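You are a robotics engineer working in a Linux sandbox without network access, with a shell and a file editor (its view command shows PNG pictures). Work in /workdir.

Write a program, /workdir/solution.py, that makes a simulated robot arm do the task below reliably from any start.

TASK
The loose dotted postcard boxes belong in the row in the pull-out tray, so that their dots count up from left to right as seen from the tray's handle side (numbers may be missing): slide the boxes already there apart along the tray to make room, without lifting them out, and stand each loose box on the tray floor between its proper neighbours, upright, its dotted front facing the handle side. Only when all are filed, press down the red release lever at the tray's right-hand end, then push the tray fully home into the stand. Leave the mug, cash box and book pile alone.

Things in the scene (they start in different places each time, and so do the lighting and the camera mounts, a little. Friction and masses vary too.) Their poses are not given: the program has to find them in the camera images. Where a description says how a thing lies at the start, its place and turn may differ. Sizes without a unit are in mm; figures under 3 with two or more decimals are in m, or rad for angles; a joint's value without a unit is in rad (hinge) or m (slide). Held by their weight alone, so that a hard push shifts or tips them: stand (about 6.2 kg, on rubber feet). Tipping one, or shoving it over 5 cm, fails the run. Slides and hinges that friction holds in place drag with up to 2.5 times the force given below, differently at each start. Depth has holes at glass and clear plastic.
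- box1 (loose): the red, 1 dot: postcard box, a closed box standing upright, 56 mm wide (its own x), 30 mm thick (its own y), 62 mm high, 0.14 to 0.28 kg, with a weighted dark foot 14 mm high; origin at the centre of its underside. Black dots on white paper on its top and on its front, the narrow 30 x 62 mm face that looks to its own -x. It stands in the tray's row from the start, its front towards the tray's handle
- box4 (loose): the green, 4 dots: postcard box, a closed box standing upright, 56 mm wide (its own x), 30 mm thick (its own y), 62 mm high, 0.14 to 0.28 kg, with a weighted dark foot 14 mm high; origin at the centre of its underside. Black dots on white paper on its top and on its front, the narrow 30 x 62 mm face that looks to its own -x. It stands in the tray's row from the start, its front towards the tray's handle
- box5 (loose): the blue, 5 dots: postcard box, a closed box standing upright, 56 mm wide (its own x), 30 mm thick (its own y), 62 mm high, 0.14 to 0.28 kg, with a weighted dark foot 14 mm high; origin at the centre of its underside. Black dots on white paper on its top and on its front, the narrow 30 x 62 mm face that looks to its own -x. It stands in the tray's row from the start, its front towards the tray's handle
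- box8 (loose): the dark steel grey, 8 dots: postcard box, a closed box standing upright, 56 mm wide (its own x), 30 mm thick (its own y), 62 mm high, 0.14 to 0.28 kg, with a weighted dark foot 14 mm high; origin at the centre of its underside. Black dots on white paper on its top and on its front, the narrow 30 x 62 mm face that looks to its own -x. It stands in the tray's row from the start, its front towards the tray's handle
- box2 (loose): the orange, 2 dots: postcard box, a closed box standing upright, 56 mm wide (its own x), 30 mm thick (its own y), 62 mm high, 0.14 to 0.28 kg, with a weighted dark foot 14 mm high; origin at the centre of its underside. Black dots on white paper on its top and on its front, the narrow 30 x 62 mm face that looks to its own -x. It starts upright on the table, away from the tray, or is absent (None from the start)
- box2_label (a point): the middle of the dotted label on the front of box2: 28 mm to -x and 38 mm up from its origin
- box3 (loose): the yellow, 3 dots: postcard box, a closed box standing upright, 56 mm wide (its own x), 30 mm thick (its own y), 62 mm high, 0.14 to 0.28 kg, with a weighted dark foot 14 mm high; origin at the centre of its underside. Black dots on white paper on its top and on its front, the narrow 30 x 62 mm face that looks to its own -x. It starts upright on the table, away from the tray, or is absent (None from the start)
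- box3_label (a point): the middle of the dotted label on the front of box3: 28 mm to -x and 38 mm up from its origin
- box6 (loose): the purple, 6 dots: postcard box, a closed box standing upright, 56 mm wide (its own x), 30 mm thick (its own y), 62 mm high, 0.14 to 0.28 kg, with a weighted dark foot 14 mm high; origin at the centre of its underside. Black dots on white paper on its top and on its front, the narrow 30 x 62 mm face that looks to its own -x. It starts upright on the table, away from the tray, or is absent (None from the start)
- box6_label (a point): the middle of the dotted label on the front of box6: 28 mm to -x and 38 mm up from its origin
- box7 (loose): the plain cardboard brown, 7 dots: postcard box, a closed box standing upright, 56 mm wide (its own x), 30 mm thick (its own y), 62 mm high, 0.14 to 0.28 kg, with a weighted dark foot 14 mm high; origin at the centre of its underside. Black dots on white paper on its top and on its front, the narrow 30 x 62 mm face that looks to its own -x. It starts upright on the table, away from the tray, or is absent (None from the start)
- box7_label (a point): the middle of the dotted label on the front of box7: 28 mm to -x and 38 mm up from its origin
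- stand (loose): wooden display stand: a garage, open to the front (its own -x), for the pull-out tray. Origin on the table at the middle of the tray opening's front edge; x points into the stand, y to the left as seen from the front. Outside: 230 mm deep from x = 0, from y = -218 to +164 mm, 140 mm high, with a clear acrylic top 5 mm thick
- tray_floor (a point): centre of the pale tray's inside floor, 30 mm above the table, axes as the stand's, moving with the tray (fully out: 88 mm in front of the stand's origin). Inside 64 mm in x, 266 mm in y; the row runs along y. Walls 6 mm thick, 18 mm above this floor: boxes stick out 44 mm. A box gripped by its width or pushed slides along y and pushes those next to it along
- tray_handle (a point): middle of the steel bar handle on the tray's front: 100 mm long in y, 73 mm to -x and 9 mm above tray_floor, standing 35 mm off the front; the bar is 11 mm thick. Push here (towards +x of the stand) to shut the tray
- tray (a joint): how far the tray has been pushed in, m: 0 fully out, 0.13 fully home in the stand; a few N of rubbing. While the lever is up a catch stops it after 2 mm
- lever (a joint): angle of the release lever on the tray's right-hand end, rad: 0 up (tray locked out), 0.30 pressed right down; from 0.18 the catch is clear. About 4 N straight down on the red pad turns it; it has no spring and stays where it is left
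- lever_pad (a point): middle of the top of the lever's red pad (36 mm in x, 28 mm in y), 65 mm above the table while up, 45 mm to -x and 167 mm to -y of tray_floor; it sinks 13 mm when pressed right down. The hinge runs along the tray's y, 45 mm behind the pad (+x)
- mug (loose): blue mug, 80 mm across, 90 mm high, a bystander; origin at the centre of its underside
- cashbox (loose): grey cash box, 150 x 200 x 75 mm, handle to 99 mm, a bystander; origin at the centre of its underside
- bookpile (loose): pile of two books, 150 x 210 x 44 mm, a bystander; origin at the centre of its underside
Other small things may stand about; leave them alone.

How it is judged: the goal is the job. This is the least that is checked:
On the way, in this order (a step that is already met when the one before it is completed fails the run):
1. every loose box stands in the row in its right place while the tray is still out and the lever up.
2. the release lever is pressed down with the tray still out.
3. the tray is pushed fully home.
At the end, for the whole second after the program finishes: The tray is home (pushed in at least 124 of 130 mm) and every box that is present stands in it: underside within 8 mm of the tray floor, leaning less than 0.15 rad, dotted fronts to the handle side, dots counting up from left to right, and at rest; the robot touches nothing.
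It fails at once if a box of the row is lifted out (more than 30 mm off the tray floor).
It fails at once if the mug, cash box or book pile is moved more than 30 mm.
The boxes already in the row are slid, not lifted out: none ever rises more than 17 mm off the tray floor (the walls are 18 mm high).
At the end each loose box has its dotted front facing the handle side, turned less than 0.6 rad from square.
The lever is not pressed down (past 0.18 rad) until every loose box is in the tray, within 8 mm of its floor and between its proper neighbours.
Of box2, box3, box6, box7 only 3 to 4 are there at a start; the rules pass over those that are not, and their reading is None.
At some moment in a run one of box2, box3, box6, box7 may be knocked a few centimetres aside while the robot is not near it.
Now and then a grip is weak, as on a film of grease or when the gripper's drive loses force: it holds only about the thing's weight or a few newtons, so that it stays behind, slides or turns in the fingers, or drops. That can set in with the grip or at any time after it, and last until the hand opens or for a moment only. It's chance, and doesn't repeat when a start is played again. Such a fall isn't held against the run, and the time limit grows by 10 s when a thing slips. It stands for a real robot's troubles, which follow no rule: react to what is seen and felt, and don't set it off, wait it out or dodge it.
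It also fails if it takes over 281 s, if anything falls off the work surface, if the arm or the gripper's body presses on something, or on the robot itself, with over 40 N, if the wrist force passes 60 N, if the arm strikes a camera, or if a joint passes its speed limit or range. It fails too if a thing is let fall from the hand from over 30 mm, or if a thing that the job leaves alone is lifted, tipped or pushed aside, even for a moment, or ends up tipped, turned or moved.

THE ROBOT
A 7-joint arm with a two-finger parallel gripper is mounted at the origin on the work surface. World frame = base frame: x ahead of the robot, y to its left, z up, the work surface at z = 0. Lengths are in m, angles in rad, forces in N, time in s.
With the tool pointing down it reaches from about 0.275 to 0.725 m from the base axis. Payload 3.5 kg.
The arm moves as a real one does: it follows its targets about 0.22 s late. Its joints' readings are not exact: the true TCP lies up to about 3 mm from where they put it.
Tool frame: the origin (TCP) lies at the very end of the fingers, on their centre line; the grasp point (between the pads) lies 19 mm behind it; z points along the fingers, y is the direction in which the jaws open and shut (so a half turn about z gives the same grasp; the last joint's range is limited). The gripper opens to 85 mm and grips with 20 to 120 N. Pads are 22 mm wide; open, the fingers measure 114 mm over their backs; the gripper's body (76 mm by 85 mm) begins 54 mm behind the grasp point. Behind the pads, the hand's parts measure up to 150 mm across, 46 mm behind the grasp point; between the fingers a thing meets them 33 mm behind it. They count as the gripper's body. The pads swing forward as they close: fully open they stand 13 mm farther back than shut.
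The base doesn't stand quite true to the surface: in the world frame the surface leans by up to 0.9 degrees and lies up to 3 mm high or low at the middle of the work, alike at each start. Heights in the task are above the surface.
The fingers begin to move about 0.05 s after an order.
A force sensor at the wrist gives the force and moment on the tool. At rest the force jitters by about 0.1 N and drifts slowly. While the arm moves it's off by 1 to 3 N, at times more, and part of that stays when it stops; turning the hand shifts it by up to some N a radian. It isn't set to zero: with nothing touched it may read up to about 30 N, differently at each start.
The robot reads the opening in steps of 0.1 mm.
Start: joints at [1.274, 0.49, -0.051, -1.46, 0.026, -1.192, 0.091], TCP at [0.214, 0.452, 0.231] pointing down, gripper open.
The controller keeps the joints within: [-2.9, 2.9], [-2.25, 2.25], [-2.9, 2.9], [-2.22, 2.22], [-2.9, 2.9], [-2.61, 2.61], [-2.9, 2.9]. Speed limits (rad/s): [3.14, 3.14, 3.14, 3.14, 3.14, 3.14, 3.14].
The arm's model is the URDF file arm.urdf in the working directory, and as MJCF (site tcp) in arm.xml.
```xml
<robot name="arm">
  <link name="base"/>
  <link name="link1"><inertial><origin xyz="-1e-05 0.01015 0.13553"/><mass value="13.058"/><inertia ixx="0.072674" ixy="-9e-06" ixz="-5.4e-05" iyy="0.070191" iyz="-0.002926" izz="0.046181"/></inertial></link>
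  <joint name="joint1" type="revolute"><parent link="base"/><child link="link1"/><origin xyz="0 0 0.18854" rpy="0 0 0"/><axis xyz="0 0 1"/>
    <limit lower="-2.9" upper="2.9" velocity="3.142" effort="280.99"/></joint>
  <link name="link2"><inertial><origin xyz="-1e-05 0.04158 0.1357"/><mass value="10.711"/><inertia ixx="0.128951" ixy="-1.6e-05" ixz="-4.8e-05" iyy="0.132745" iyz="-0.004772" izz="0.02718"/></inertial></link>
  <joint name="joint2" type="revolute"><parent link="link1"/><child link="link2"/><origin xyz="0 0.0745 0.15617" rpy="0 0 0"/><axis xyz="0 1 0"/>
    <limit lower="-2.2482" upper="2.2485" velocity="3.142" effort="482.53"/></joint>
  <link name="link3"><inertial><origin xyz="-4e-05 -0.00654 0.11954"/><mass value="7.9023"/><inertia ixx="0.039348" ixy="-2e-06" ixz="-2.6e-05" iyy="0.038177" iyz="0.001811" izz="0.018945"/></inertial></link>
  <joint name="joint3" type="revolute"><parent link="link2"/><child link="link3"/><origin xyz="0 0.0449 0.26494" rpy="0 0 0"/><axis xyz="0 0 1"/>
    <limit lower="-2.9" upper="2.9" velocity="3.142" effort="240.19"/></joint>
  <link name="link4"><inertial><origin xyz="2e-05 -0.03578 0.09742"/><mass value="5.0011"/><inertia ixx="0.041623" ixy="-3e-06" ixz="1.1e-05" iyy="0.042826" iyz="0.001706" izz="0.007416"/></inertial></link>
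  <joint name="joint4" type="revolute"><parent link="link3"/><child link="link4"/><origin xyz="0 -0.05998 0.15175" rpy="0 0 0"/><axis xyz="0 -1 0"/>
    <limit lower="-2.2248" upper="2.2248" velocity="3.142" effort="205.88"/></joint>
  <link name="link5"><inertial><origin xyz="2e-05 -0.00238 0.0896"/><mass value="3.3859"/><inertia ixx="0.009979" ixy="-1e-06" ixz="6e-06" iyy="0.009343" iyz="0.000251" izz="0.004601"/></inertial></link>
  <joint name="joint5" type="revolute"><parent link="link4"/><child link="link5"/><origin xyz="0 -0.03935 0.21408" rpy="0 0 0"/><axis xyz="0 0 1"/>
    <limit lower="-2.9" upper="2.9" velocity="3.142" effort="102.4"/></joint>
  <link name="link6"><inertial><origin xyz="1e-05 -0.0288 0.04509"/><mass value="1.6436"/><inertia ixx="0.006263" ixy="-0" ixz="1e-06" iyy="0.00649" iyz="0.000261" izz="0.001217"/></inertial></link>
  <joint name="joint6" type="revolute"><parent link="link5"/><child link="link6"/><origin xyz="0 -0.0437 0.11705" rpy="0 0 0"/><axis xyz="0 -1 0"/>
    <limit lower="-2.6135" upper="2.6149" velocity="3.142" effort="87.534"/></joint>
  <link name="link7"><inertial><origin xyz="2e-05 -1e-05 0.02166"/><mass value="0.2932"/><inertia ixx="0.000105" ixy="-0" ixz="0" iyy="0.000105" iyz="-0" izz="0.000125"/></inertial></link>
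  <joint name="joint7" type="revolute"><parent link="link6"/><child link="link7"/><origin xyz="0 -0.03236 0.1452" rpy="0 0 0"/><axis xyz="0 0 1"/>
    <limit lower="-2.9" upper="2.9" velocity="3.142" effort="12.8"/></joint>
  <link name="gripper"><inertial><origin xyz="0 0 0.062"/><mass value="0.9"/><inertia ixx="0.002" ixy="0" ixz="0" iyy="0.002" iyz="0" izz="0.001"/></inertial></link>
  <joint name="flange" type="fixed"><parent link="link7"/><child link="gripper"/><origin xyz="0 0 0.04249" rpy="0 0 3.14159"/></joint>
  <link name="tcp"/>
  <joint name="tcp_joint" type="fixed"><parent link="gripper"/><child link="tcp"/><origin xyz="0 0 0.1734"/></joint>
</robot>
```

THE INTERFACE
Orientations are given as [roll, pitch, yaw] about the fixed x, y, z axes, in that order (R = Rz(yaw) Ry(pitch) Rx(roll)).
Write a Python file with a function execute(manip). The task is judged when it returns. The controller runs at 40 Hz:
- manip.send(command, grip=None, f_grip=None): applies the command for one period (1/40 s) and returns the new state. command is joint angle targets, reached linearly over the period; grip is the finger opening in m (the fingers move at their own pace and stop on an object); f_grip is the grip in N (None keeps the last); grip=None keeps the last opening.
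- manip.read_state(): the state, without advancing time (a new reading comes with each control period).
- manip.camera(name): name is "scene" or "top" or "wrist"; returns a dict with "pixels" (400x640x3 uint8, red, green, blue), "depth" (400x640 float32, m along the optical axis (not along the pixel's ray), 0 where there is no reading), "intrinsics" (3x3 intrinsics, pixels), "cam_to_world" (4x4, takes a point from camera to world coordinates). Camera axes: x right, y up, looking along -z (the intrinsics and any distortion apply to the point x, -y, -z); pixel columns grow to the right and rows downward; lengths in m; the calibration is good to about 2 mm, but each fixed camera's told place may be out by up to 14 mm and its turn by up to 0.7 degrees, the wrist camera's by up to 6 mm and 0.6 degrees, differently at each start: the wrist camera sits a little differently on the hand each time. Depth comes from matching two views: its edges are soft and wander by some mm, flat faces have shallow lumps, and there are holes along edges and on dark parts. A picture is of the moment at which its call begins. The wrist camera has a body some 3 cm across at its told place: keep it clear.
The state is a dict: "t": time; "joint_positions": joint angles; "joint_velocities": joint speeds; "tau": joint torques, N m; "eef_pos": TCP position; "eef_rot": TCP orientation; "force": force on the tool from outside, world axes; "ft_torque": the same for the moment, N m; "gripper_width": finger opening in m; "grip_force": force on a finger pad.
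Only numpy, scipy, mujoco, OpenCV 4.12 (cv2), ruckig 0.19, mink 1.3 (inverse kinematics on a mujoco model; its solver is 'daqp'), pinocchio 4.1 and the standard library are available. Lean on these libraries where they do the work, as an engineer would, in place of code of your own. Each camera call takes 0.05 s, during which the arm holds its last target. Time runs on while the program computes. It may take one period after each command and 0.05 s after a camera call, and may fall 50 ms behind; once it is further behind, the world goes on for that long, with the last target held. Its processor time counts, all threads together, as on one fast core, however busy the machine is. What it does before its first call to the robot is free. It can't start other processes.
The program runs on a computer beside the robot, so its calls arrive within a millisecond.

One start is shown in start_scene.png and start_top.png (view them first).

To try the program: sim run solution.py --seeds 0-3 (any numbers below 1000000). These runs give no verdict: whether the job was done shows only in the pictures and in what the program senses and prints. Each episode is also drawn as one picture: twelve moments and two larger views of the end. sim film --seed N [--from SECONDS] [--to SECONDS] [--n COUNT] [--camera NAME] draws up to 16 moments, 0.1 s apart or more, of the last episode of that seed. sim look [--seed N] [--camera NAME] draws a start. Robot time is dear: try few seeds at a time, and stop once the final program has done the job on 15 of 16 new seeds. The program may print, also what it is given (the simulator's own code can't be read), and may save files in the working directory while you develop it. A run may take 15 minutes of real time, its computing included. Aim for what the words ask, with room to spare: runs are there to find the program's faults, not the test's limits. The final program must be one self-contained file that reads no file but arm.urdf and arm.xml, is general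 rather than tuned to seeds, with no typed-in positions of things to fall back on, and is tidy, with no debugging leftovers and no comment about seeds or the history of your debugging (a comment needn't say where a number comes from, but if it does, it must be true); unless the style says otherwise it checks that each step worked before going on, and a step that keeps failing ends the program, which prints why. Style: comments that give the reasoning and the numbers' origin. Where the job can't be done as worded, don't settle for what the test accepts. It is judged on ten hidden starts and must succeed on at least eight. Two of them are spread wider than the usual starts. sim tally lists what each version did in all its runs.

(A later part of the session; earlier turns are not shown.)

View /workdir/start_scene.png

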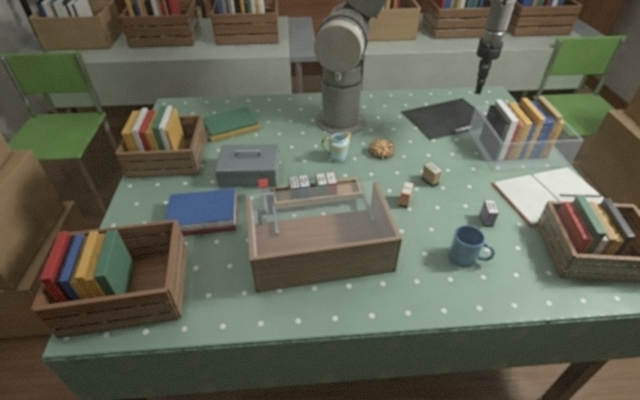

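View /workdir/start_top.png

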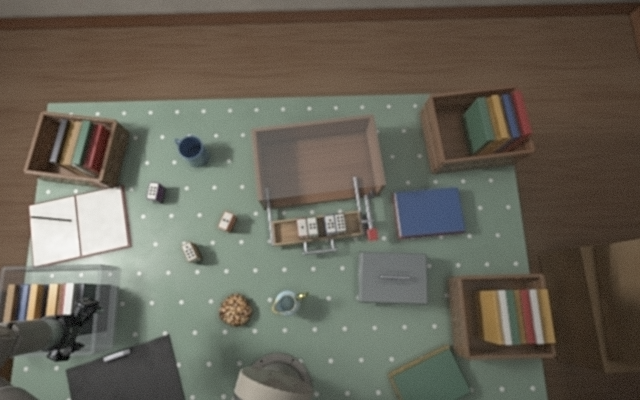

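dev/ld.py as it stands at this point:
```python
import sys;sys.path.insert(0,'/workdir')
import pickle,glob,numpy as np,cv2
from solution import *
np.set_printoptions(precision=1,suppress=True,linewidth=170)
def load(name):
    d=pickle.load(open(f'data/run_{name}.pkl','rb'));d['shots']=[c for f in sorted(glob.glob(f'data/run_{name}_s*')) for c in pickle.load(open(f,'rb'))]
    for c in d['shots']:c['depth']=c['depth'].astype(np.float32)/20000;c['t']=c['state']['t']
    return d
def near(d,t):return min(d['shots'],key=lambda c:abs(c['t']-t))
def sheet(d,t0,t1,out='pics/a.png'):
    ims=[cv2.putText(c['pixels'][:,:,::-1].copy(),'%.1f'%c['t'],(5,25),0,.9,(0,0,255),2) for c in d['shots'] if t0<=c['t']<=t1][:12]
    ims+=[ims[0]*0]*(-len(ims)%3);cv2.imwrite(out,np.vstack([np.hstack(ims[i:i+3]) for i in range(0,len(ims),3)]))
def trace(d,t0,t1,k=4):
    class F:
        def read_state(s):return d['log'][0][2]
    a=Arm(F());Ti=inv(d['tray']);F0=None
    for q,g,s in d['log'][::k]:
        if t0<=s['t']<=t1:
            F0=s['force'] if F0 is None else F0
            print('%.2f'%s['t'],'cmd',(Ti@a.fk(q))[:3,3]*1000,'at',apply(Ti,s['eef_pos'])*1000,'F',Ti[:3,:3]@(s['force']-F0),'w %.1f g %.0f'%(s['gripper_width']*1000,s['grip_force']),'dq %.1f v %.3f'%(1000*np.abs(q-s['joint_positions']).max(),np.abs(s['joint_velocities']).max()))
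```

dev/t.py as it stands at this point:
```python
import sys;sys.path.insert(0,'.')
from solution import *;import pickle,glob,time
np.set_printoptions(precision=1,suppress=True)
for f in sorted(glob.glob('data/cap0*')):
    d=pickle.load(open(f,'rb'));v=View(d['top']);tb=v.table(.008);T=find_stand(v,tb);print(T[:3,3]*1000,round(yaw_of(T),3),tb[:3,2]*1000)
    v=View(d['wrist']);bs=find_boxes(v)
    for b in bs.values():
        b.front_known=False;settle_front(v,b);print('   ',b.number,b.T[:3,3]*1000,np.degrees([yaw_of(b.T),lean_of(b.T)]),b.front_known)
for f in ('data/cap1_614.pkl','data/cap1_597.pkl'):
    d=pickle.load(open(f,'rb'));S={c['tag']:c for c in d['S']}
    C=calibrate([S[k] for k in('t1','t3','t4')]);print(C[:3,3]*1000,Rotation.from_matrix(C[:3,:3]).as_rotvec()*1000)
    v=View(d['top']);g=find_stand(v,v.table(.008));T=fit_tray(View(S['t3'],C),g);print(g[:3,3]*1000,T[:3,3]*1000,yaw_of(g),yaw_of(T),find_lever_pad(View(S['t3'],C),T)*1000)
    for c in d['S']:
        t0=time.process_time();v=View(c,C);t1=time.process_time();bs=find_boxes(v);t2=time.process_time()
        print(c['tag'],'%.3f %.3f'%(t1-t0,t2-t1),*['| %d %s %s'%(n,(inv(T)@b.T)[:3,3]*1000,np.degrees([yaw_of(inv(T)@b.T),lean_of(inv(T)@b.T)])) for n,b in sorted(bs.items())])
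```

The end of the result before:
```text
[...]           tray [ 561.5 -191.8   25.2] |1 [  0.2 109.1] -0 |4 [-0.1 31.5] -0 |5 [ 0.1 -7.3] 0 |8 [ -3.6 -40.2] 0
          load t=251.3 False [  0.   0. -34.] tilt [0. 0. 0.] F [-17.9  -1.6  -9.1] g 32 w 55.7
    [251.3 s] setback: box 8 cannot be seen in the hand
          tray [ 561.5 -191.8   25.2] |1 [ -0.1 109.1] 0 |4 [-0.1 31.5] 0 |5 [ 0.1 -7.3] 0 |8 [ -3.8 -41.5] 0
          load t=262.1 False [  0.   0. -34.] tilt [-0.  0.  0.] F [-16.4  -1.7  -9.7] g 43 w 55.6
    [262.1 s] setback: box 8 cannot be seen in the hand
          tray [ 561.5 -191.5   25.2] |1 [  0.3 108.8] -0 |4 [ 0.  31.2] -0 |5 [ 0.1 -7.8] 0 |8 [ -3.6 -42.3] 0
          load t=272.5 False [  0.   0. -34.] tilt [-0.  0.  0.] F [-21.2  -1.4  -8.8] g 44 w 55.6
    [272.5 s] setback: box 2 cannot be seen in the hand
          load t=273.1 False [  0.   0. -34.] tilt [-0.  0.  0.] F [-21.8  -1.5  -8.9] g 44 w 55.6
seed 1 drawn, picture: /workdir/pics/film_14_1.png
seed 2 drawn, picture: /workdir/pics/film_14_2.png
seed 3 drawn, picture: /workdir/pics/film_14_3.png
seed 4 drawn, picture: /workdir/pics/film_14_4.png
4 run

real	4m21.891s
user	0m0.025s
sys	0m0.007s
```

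```bash
cd /workdir; ls data; wc -l solution.py; cat > dev/t.py <<'E'
from ld import *
d=load(20668794);e=load(20704593)
cs=[near(d,t) for t in (37.6,50.1,70.3,127.7)]+[near(e,t) for t in (51.1,69.6)]
ims=[]
for c in cs:
    v=View(c,d['C']);im=c['pixels'][:,:,::-1].copy();dots=find_dots(v)
    for p in dots:
        u,w,_=project(v.K,v.T,p);cv2.circle(im,(int(u),int(w)),2,(0,0,255),-1)
    im2=cv2.applyColorMap(np.clip((c['depth']-.09)/.08*255,0,255).astype(np.uint8),cv2.COLORMAP_TURBO)
    ims.append(np.vstack([cv2.resize(i[220:,130:390],None,fx=2,fy=2) for i in (im,im2)]));print(len(dots),find_boxes(v).keys())
cv2.imwrite('pics/a.png',np.vstack([np.hstack(ims[:3]),np.hstack(ims[3:])]))
trace(e,42.5,62,6)
E
python3 dev/t.py
```

View /workdir/pics/a.png

```text
cap0_1799219489734.pkl
cap0_1799219489933.pkl
cap0_1799219489967.pkl
cap0_1799219490018.pkl
cap0_1799219493243.pkl
cap0_1799219493288.pkl
cap1_597.pkl
cap1_614.pkl
run_20668794.pkl
run_20668794_s00.pkl
run_20668794_s01.pkl
run_20704593.pkl
run_20704593_s00.pkl
run_20704593_s01.pkl
1429 solution.py
18 dict_keys([4, 8, 5])
14 dict_keys([])
3 dict_keys([])
6 dict_keys([])
3 dict_keys([2])
3 dict_keys([3])
42.56 cmd [ -0.5 -48.3 105.1] at [ -1.3 -48.5  82.7] F [0. 0. 0.] w 70.0 g 0 dq 46.4 v 0.212
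42.71 cmd [ -0.6 -48.3 109.2] at [  0.2 -48.9  99.6] F [ 0.2 -0.1  1.1] w 70.0 g 0 dq 23.7 v 0.173
42.86 cmd [ -1.6 -47.4 110. ] at [ -0.  -48.8 107.1] F [0.5 0.5 0.2] w 82.2 g 0 dq 21.0 v 0.058
43.01 cmd [ -7.3 -42.3 114. ] at [ -0.7 -47.9 109.1] F [ 0.1  0.3 -0.3] w 85.0 g 0 dq 115.4 v 0.346
43.16 cmd [-17.9 -33.  121.6] at [ -5.7 -44.  113. ] F [0.6 0.6 0.7] w 85.0 g 0 dq 241.0 v 0.927
43.31 cmd [-29.9 -22.4 130.1] at [-14.2 -36.3 119.5] F [0.6 0.6 0.7] w 85.0 g 0 dq 311.7 v 1.402
43.46 cmd [-41.9 -11.8 138.6] at [-25.1 -26.2 128. ] F [-0.4 -0.5  1.1] w 85.0 g 0 dq 335.8 v 1.592
43.61 cmd [-53.8  -1.2 147.1] at [-36.7 -15.9 136.7] F [2.1 0.2 0.4] w 85.0 g 0 dq 344.1 v 1.656
43.76 cmd [-65.8   9.4 155.7] at [-48.6  -5.3 145.4] F [0.1 0.2 1.6] w 85.0 g 0 dq 347.2 v 1.679
43.91 cmd [-75.8  18.3 162.8] at [-60.4   5.2 154.1] F [-0.7  0.7 -0.5] w 85.0 g 0 dq 310.1 v 1.621
44.06 cmd [-80.8  22.6 166.3] at [-70.   14.5 161.8] F [ 0.   1.2 -0.3] w 85.0 g 0 dq 199.2 v 1.211
44.21 cmd [-81.5  23.2 166.8] at [-76.4  20.2 166.7] F [-0.2  0.6  0.1] w 85.0 g 0 dq 77.4 v 0.595
44.36 cmd [-81.5  23.2 166.8] at [-79.   22.3 168.2] F [0.8 0.5 0.7] w 85.0 g 0 dq 22.5 v 0.194
44.51 cmd [-81.5  23.2 166.8] at [-80.5  22.7 167.5] F [0.4 0.3 0.2] w 85.0 g 0 dq 6.0 v 0.055
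44.66 cmd [-81.5  23.2 166.8] at [-81.   23.1 167.2] F [0.6 0.2 0.4] w 85.0 g 0 dq 1.5 v 0.014
45.01 cmd [-81.4  23.4 166.8] at [-81.4  23.2 167. ] F [0.5 0.4 0.5] w 85.0 g 0 dq 0.5 v 0.001
45.16 cmd [-79.3  32.8 164.3] at [-81.4  23.5 167. ] F [0.8 0.2 0.1] w 85.0 g 0 dq 32.3 v 0.076
45.31 cmd [-72.4  62.8 156.2] at [-80.3  30.5 165.7] F [ 0.8 -1.2  1.9] w 85.0 g 0 dq 109.7 v 0.359
45.46 cmd [-61.7 109.9 143.5] at [-75.7  53.4 158.5] F [ 0.3 -1.1  2.7] w 85.0 g 0 dq 195.5 v 0.790
45.61 cmd [-50.4 159.4 130.2] at [-65.8  93.1 148. ] F [0.  0.6 1.1] w 85.0 g 0 dq 238.2 v 1.084
45.76 cmd [-39.2 208.8 117. ] at [-54.8 140.1 135.1] F [ 0.6 -1.2  1.9] w 85.0 g 0 dq 256.3 v 1.210
45.91 cmd [-29.9 249.6 106. ] at [-42.9 189.  121.8] F [-1.4 -0.3  0.8] w 85.0 g 0 dq 234.0 v 1.212
46.06 cmd [-25.2 269.8 100.6] at [-33.9 232.5 109.4] F [1.  1.5 0.5] w 85.0 g 0 dq 152.4 v 0.919
46.21 cmd [-24.6 272.6  99.8] at [-28.8 259.6 101.4] F [0.7 1.8 0.6] w 85.0 g 0 dq 60.1 v 0.456
46.36 cmd [-24.6 272.6  99.8] at [-27.  269.5  98.8] F [0.3 1.3 0.4] w 85.0 g 0 dq 17.7 v 0.151
46.51 cmd [-24.6 272.6  99.8] at [-25.4 271.8  99.6] F [0.4 0.2 0.4] w 85.0 g 0 dq 4.8 v 0.042
46.66 cmd [-24.6 272.6  99.8] at [-24.9 272.5  99.8] F [0.4 0.3 0.4] w 85.0 g 0 dq 1.6 v 0.011
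46.81 cmd [-24.6 272.6  99.8] at [-24.7 272.4  99.8] F [0.5 0.1 0.6] w 85.0 g 0 dq 0.7 v 0.004
47.14 cmd [-24.6 272.6  97.2] at [-24.6 272.6  99.8] F [0.7 0.2 0.7] w 85.0 g 0 dq 5.7 v 0.002
47.29 cmd [-24.4 272.7  81.5] at [-23.6 273.   98.3] F [0.5 0.4 1. ] w 85.0 g 0 dq 35.4 v 0.125
47.44 cmd [-24.2 272.8  63.5] at [-23.6 273.1  86.3] F [0.4 1.2 0.5] w 85.0 g 0 dq 47.2 v 0.210
47.59 cmd [-24.  272.9  46.9] at [-24.3 272.7  68.9] F [ 0.4 -0.4  0.2] w 85.0 g 0 dq 46.7 v 0.239
47.74 cmd [-24.  272.9  43.1] at [-24.5 272.7  52.7] F [0.4 0.4 0.2] w 85.0 g 0 dq 22.2 v 0.164
47.89 cmd [-24.  272.9  43.1] at [-24.4 272.7  45.4] F [0.7 0.6 0.1] w 85.0 g 0 dq 6.7 v 0.055
48.04 cmd [-24.  272.9  43.1] at [-23.6 273.   44.3] F [0.3 0.4 0.3] w 85.0 g 0 dq 1.9 v 0.016
48.19 cmd [-24.  272.9  43.1] at [-23.7 273.   43.7] F [0.7 0.6 0.4] w 85.0 g 0 dq 0.8 v 0.005
48.34 cmd [-24.  272.9  42.5] at [-23.8 272.9  43.3] F [0.4 0.7 0.3] w 85.0 g 0 dq 1.3 v 0.003
48.49 cmd [-24.  272.9  34.8] at [-23.7 273.2  42.6] F [0.7 0.8 0.7] w 85.0 g 0 dq 14.8 v 0.044
48.64 cmd [-24.  272.9  25.8] at [-23.8 273.2  36.9] F [-0.   0.1  0.4] w 85.0 g 0 dq 21.5 v 0.095
48.79 cmd [-24.  272.9  16.8] at [-24.1 273.   28.3] F [0.4 0.9 0.4] w 85.0 g 0 dq 23.3 v 0.113
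48.94 cmd [-24.  272.9   7.8] at [-24.1 273.   19.7] F [0.5 0.5 0.4] w 85.0 g 0 dq 23.4 v 0.116
49.09 cmd [-24.  272.9  -0.7] at [-24.  273.1  10.8] F [0.  0.3 0.2] w 85.0 g 0 dq 22.1 v 0.114
49.24 cmd [-24.  272.9  -1.9] at [-24.2 272.8   2.5] F [0.7 0.2 0.7] w 85.0 g 0 dq 9.3 v 0.072
49.39 cmd [-24.  272.9  -1.9] at [-24.2 272.8  -0.8] F [0.7 0.8 0.6] w 85.0 g 0 dq 2.8 v 0.023
49.54 cmd [-24.  272.9  -1.9] at [-23.8 273.   -1.2] F [0.6 0.6 0.9] w 85.0 g 0 dq 0.9 v 0.007
49.69 cmd [-24.  272.9  -1.9] at [-23.8 272.9  -1.6] F [0.5 0.5 0.7] w 85.0 g 0 dq 0.5 v 0.002
49.84 cmd [-24.  272.9  -1.9] at [-23.9 272.9  -1.7] F [0.6 0.3 0.7] w 69.4 g 0 dq 0.2 v 0.001
49.99 cmd [-24.  272.9  -1.9] at [-23.5 273.1  -1.4] F [ 1.1  0.4 -0.6] w 55.3 g 44 dq 0.7 v 0.023
50.14 cmd [-24.  272.9  -1.9] at [-23.6 273.   -1.6] F [0.8 0.4 3.8] w 55.3 g 45 dq 0.4 v 0.003
50.29 cmd [-24.  272.9   0.5] at [-23.6 273.   -1.6] F [0.5 0.7 4.1] w 55.3 g 45 dq 4.8 v 0.001
50.44 cmd [-24.  272.9   9.4] at [-24.3 272.7  -1.5] F [ 1.8  0.7 -0.3] w 55.3 g 44 dq 19.4 v 0.079
50.59 cmd [-24.  272.9  13.1] at [-26.3 272.    4.2] F [-0.   0.4 -1.2] w 55.3 g 44 dq 12.5 v 0.092
50.74 cmd [-24.  272.9  13.1] at [-24.5 273.2  11. ] F [ 0.5  0.5 -1. ] w 55.3 g 44 dq 4.2 v 0.032
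50.89 cmd [-24.  272.9  13.1] at [-24.6 272.9  12.1] F [ 0.3  0.7 -1.4] w 55.3 g 44 dq 1.2 v 0.009
51.04 cmd [-24.  272.9  13.1] at [-24.4 272.9  12.5] F [ 0.5  0.3 -1.3] w 55.3 g 44 dq 0.6 v 0.005
51.29 cmd [-24.  272.8  15.7] at [-24.1 272.9  13. ] F [ 0.7  0.8 -1.4] w 55.3 g 44 dq 5.0 v 0.004
51.44 cmd [-24.3 272.7  35.7] at [-24.8 272.6  15.1] F [ 0.8  0.7 -2.4] w 55.3 g 44 dq 37.8 v 0.104
51.59 cmd [-24.7 272.4  65.6] at [-25.  272.5  30.3] F [ 0.2  1.3 -1.2] w 55.3 g 44 dq 68.5 v 0.286
51.74 cmd [-25.  272.2  93.9] at [-24.  272.9  57.2] F [ 0.4  0.5 -0.7] w 55.3 g 44 dq 78.5 v 0.375
51.89 cmd [-25.2 272.1 106.1] at [-23.8 272.9  84.9] F [ 0.2  0.2 -0.2] w 55.3 g 44 dq 50.0 v 0.327
52.04 cmd [-25.1 271.5 106.6] at [-23.6 272.7 101.6] F [ 0.7  0.6 -0.1] w 55.3 g 44 dq 16.3 v 0.133
52.19 cmd [-23.8 258.3 106.5] at [-25.2 271.3 104.4] F [ 0.1  0.8 -1.4] w 55.3 g 44 dq 31.3 v 0.084
52.34 cmd [-20.8 229.8 106.4] at [-23.6 261.8 106.3] F [-0.1  1.5 -0.7] w 55.3 g 44 dq 75.1 v 0.289
52.49 cmd [-17.8 199.9 106.2] at [-21.4 237.7 106.4] F [ 0.3  0.5 -1. ] w 55.3 g 44 dq 94.7 v 0.428
52.64 cmd [-14.7 170.1 106.1] at [-18.3 209.5 106.6] F [ 1.   1.4 -1.4] w 55.3 g 44 dq 101.4 v 0.480
52.79 cmd [-11.6 140.3 105.9] at [-15.2 180.  106.6] F [ 0.7  1.2 -1.9] w 55.3 g 44 dq 103.9 v 0.498
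52.94 cmd [ -8.5 110.4 105.8] at [-12.2 150.3 106.5] F [ 0.6  1.  -0.9] w 55.3 g 44 dq 104.9 v 0.506
53.09 cmd [ -5.4  80.6 105.7] at [ -9.2 120.4 106.3] F [ 0.4  1.6 -0.8] w 55.3 g 44 dq 105.4 v 0.510
53.24 cmd [ -2.4  50.9 105.5] at [ -6.9  90.5 106.2] F [ 0.4  0.7 -1.8] w 55.3 g 44 dq 104.8 v 0.510
53.39 cmd [ -0.4  31.4 105.4] at [ -3.4  61.  107.1] F [ 1.2 -0.8 -1.1] w 55.3 g 44 dq 80.1 v 0.458
53.54 cmd [ -0.1  29.1 105.4] at [ -1.5  38.4 106.7] F [ 0.6 -0.8 -0.9] w 55.3 g 44 dq 32.2 v 0.246
53.69 cmd [ -0.1  29.1 105.4] at [ -0.6  31.2 106.2] F [ 0.2 -0.  -1.7] w 55.3 g 44 dq 9.4 v 0.081
53.84 cmd [ -0.1  29.1 105.4] at [ -0.3  30.1 105.8] F [ 0.4  0.4 -1.5] w 55.3 g 44 dq 2.5 v 0.023
53.99 cmd [ -0.1  29.1 105.4] at [ -0.2  29.6 105.6] F [ 0.4  0.6 -1.2] w 55.3 g 44 dq 1.3 v 0.006
54.14 cmd [ -0.1  29.1 105.4] at [ -0.2  29.2 105.5] F [ 0.3  0.3 -1.1] w 55.3 g 44 dq 0.7 v 0.005
54.43 cmd [ -0.1  29.  105.4] at [ -0.1  29.2 105.4] F [ 0.5  0.4 -1.3] w 55.3 g 44 dq 0.2 v 0.001
54.58 cmd [ -0.1  29.  105.4] at [ -0.1  29.2 105.4] F [ 0.4  0.4 -1. ] w 55.3 g 44 dq 0.9 v 0.002
54.73 cmd [ -0.1  29.  105.4] at [ -0.1  28.9 105.5] F [ 0.3  0.5 -1. ] w 55.3 g 44 dq 0.9 v 0.004
54.88 cmd [ -0.1  29.  105.4] at [ -0.1  28.9 105.5] F [ 0.3  0.5 -1.2] w 55.3 g 44 dq 0.9 v 0.001
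55.03 cmd [ -0.1  29.  105.4] at [ -0.1  28.9 105.5] F [ 0.4  0.7 -1.2] w 55.3 g 44 dq 0.9 v 0.001
55.18 cmd [ -0.1  29.  105.4] at [  0.1  28.9 105.5] F [ 0.6  0.5 -1.4] w 55.3 g 44 dq 0.7 v 0.006
55.33 cmd [ -0.1  29.  105.4] at [  0.1  28.9 105.5] F [ 0.5  0.3 -1.2] w 55.3 g 44 dq 0.7 v 0.002
55.48 cmd [ -0.1  29.  105.4] at [  0.2  28.9 105.5] F [ 0.3  0.6 -1.3] w 55.3 g 44 dq 0.7 v 0.001
55.63 cmd [ -0.1  29.  100.1] at [  0.4  28.9 105.5] F [ 0.4  0.5 -1.2] w 55.3 g 44 dq 11.5 v 0.021
55.78 cmd [-0.1 29.  91.1] at [  0.7  28.8 102.4] F [ 0.2  0.5 -0.9] w 55.3 g 44 dq 22.6 v 0.096
55.93 cmd [-0.1 29.  82.1] at [-0.  28.6 93.8] F [ 0.5  0.8 -0.7] w 55.3 g 44 dq 26.0 v 0.124
56.08 cmd [-0.1 29.  73.1] at [-0.  28.4 85.1] F [ 0.5  0.6 -1.6] w 55.3 g 44 dq 26.6 v 0.131
56.23 cmd [-0.1 29.  64.1] at [ 0.  28.6 76.3] F [ 1.1  0.4 -1.5] w 55.3 g 44 dq 26.5 v 0.131
56.38 cmd [-0.1 29.  58.5] at [-0.  28.8 67.3] F [ 0.4  0.2 -0.9] w 55.3 g 44 dq 19.3 v 0.122
56.53 cmd [-0.1 29.  58.4] at [-0.5 29.  60.7] F [ 0.3  0.6 -1.6] w 55.3 g 44 dq 6.3 v 0.049
56.68 cmd [-0.1 29.  58.4] at [ 0.1 29.  59.3] F [ 0.6  0.4 -1.2] w 55.3 g 44 dq 1.8 v 0.015
56.83 cmd [-0.1 29.  58.4] at [ 0.1 29.  58.9] F [ 0.8  0.4 -1.3] w 55.3 g 44 dq 0.6 v 0.003
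56.98 cmd [-0.1 29.  56.7] at [ 0.1 29.  58.6] F [ 0.5  0.4 -1.1] w 55.3 g 44 dq 3.8 v 0.004
57.13 cmd [-0.1 29.  53. ] at [ 0.2 29.  57.3] F [ 0.8  0.6 -1.3] w 55.3 g 44 dq 8.6 v 0.035
57.28 cmd [-0.1 29.  49.2] at [-0.1 29.1 54. ] F [ 0.7  0.8 -1.6] w 55.3 g 44 dq 10.1 v 0.048
57.43 cmd [-0.1 29.  45.5] at [-0.1 29.1 50.3] F [ 0.4  0.5 -1.1] w 55.3 g 44 dq 10.5 v 0.051
57.58 cmd [-0.1 29.  41.7] at [-0.1 29.1 46.7] F [ 0.5  0.9 -1.3] w 55.3 g 44 dq 10.6 v 0.053
57.73 cmd [-0.1 29.  38. ] at [-0.  29.1 43. ] F [ 0.6  0.2 -1.1] w 55.3 g 44 dq 10.5 v 0.051
57.88 cmd [-0.1 29.  34.2] at [-0.  29.1 39.2] F [ 0.7  0.4 -1.4] w 55.3 g 44 dq 10.5 v 0.051
58.03 cmd [-0.1 29.  30.7] at [-0.  29.2 35.5] F [ 0.2  0.7 -1.9] w 55.3 g 44 dq 9.9 v 0.052
58.18 cmd [-0.1 29.  30.4] at [-0.2 29.2 32. ] F [ 0.   0.8 -1.4] w 55.3 g 44 dq 3.8 v 0.031
58.33 cmd [-0.1 29.  30.4] at [-0.1 29.2 30.8] F [ 0.5  0.5 -1.2] w 55.3 g 44 dq 1.1 v 0.010
58.48 cmd [-0.1 29.  30.2] at [ 0.1 29.2 30.7] F [ 0.5  0.5 -1.4] w 55.3 g 44 dq 0.8 v 0.004
58.63 cmd [-0.1 29.  29.3] at [ 0.1 29.2 30.3] F [ 0.6  0.5 -1.3] w 55.3 g 44 dq 1.9 v 0.008
58.78 cmd [-0.1 29.  28.4] at [-0.  29.2 29.5] F [ 0.4  0.8 -1.1] w 55.3 g 44 dq 2.3 v 0.011
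58.93 cmd [-0.1 29.  27.5] at [ 0.  29.1 28.9] F [-0.8  1.1  2.7] w 55.3 g 44 dq 2.8 v 0.005
59.08 cmd [ 0.  29.1 28.9] at [ 0.2 29.  28.9] F [-1.5  1.9  6.1] w 55.3 g 45 dq 0.6 v 0.001
59.23 cmd [ 0.  29.1 28.9] at [ 0.2 29.  28.9] F [-1.4  1.6  6.1] w 55.3 g 45 dq 0.5 v 0.001
59.54 cmd [ 0.  29.1 28.9] at [ 0.2 29.  28.9] F [-1.5  1.7  6.2] w 55.3 g 45 dq 0.5 v 0.001
59.69 cmd [ 0.  29.1 28.9] at [ 0.3 28.9 28.8] F [0.7 0.9 1. ] w 70.0 g 0 dq 1.0 v 0.004
59.84 cmd [ 0.  29.1 30.3] at [ 0.1 28.9 28.7] F [0.4 0.6 0.7] w 70.0 g 0 dq 3.6 v 0.004
59.99 cmd [-0.  29.2 44.2] at [-1.3 29.  28.8] F [ 0.6  0.3 -0.2] w 70.0 g 0 dq 28.3 v 0.084
60.14 cmd [-0.  29.2 62.2] at [-2.2 29.2 38.8] F [0.3 1.2 0.5] w 70.0 g 0 dq 44.6 v 0.191
60.29 cmd [-0.  29.3 73.5] at [ 0.  29.4 56.6] F [-0.2  1.   0.1] w 70.0 g 0 dq 36.6 v 0.219
60.44 cmd [-0.  29.3 74.5] at [ 0.7 29.  69.3] F [0.5 0.8 1. ] w 70.0 g 0 dq 14.0 v 0.101
60.59 cmd [-0.2 29.2 86.9] at [-0.5 28.9 73. ] F [ 0.5  0.9 -0.1] w 70.0 g 0 dq 29.4 v 0.090
60.74 cmd [ -0.4  29.1 105.4] at [-1.2 28.8 82.6] F [ 1.2  0.4 -0.3] w 70.0 g 0 dq 47.5 v 0.216
60.89 cmd [ -0.4  29.  109.8] at [ 0.4 28.6 99.8] F [0.8 0.4 1.2] w 70.0 g 0 dq 24.7 v 0.180
61.04 cmd [ -1.6  28.9 110.6] at [  0.2  28.6 107.6] F [0.7 0.2 0.3] w 82.2 g 0 dq 21.5 v 0.063
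61.19 cmd [ -7.9  28.5 115. ] at [ -0.8  28.8 109.7] F [0.3 0.3 0.3] w 85.0 g 0 dq 117.7 v 0.352
61.34 cmd [-19.5  27.7 123.2] at [ -5.5  28.6 114. ] F [ 0.6 -0.1  1.2] w 85.0 g 0 dq 245.5 v 0.944
61.49 cmd [-32.6  26.8 132.4] at [-15.5  28.  121. ] F [ 1.  -0.4  1.5] w 85.0 g 0 dq 316.7 v 1.428
61.64 cmd [-45.7  25.9 141.6] at [-27.4  27.4 130.1] F [-0.7  0.3  1.4] w 85.0 g 0 dq 340.1 v 1.615
61.79 cmd [-58.9  25.  150.9] at [-40.2  26.5 139.5] F [-0.3 -0.5  0.5] w 85.0 g 0 dq 347.3 v 1.674
61.94 cmd [-71.4  24.2 159.6] at [-53.1  25.4 148.9] F [0.7 0.2 0.6] w 85.0 g 0 dq 337.2 v 1.680
```

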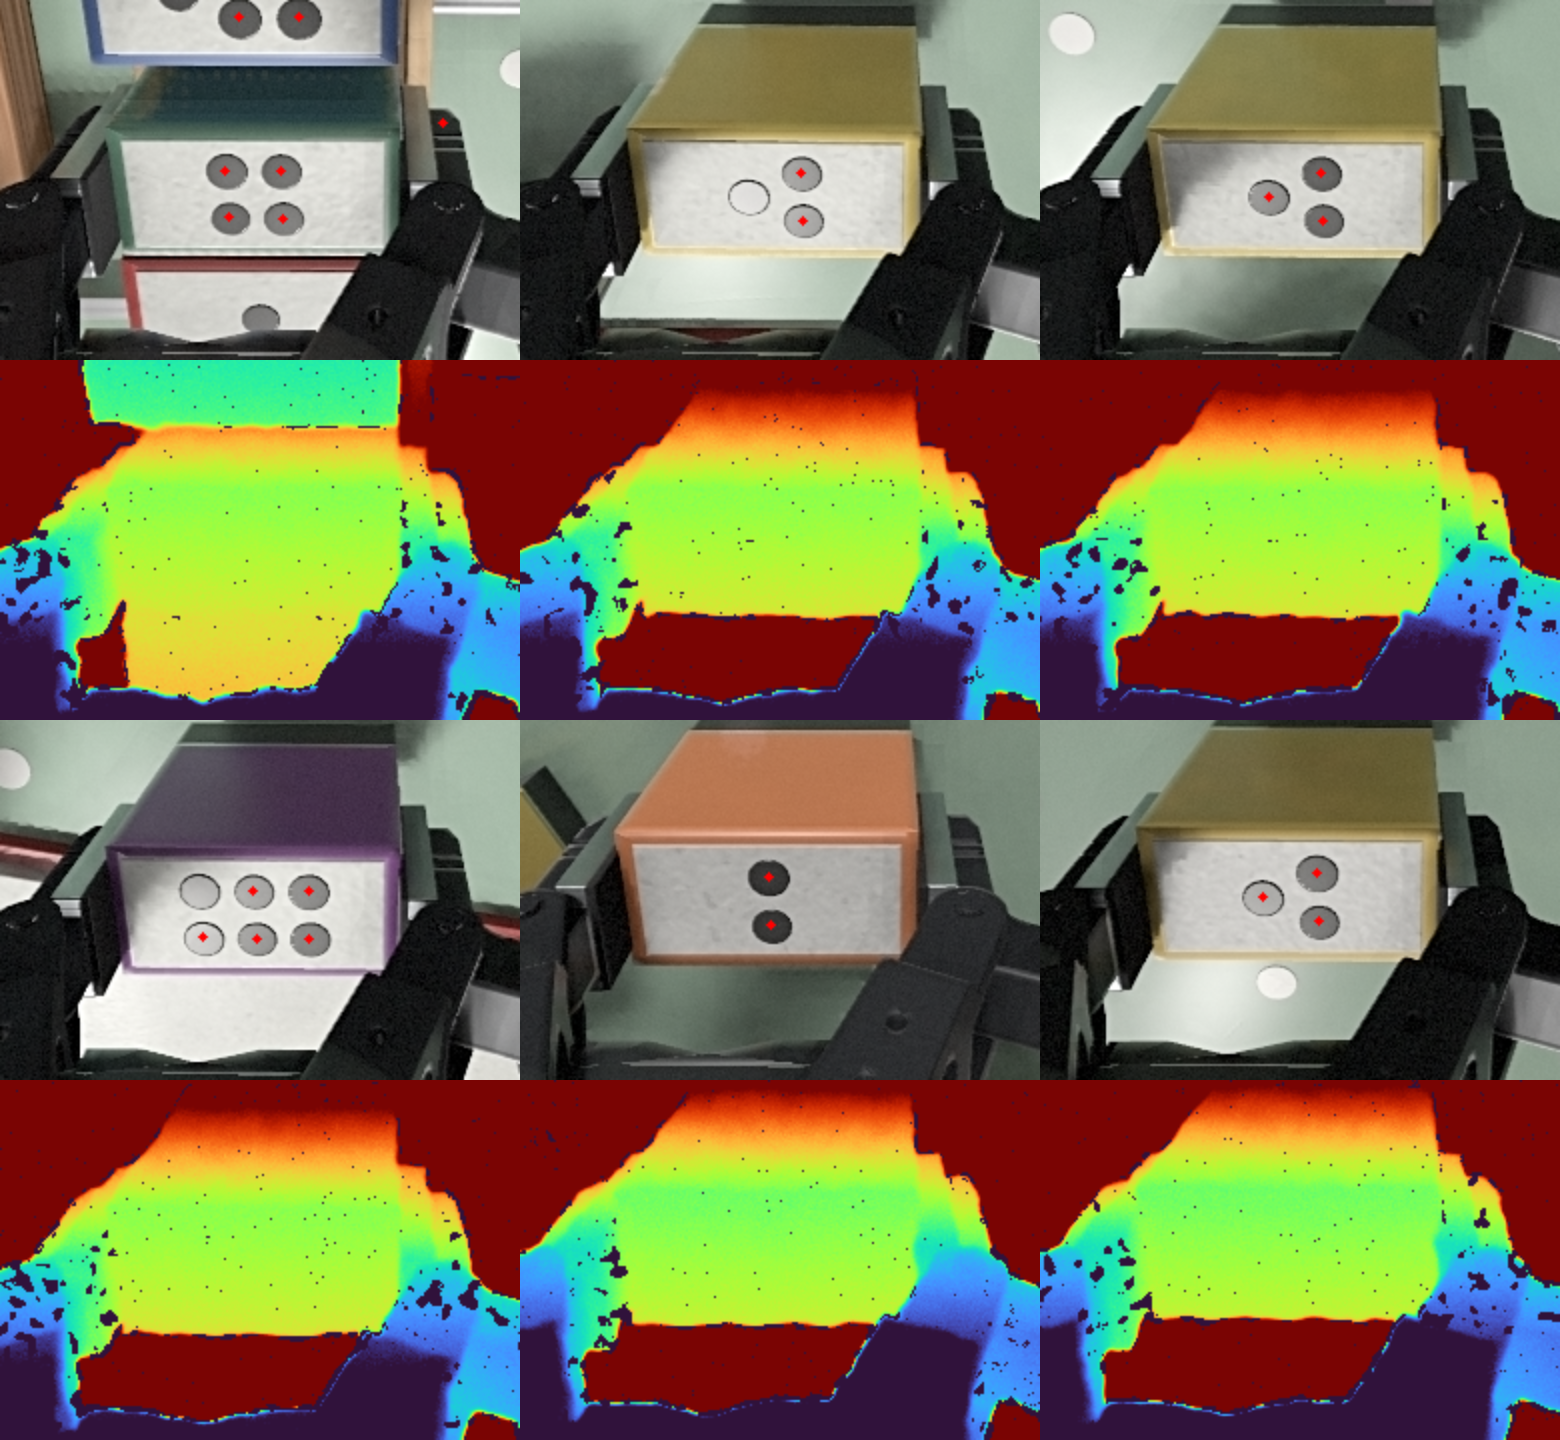

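```bash
cd /workdir; grep -n "^def \|^class \|    def " solution.py | awk '{print $3,$2}' | sort | uniq -d; cat > dev/t.py <<'E'
from ld import *
e=load(20704593);d=load(20668794)
sheet(e,0,30,'pics/a.png');sheet(e,92,128,'pics/b.png')
for r in (e,d):
  top=View(r['shots'][0]);tb=top.table(.008);tr=find_stand(top,tb)
  print([(p*1000,b) for p,b in find_spots(top,tb,tr)])
  for c in r['shots'][1:]:
    if c['state']['gripper_width']<.06:continue
    v=View(c,r['C']);bs=find_boxes(v);o=[]
    for n,b in sorted(bs.items()):
        pts,wh=label_template(n,TOP_PAPER,.0005);W=apply(b.T@shift(z=.031),pts);m=(wh<.36)&(wh>.34)&(block_distance(pts[...,:2],-np.array(TOP_PAPER)/2,np.array(TOP_PAPER)/2)>.0008)
        rgb=np.array([np.median(v.sample(v.rgb[...,k].astype('f4'),W)[m]) for k in range(3)]);pp=np.array([np.median(v.sample(v.rgb[...,k].astype('f4'),W)[wh>.99]) for k in range(3)])
        h=cv2.cvtColor((rgb/pp).astype('f4')[None,None],cv2.COLOR_RGB2HSV)[0,0];o.append('%d:%.0f/%.2f/%.2f'%(n,*h))
    print('%.1f'%c['t'],c['state']['eef_pos']*1000,len(find_dots(v)),*o)
E
cd /workdir; PYTHONPATH=dev python3 dev/t.py
```

View /workdir/pics/a.png

View /workdir/pics/b.png

```text
__init__(self, def
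misfit(x): def
Traceback (most recent call last):
  File "/workdir/dev/t.py", line 1, in <module>
    from ld import *
  File "/workdir/dev/ld.py", line 2, in <module>
    import pickle,glob,numpy as np,cv2
ModuleNotFoundError: No module named 'cv2'
```

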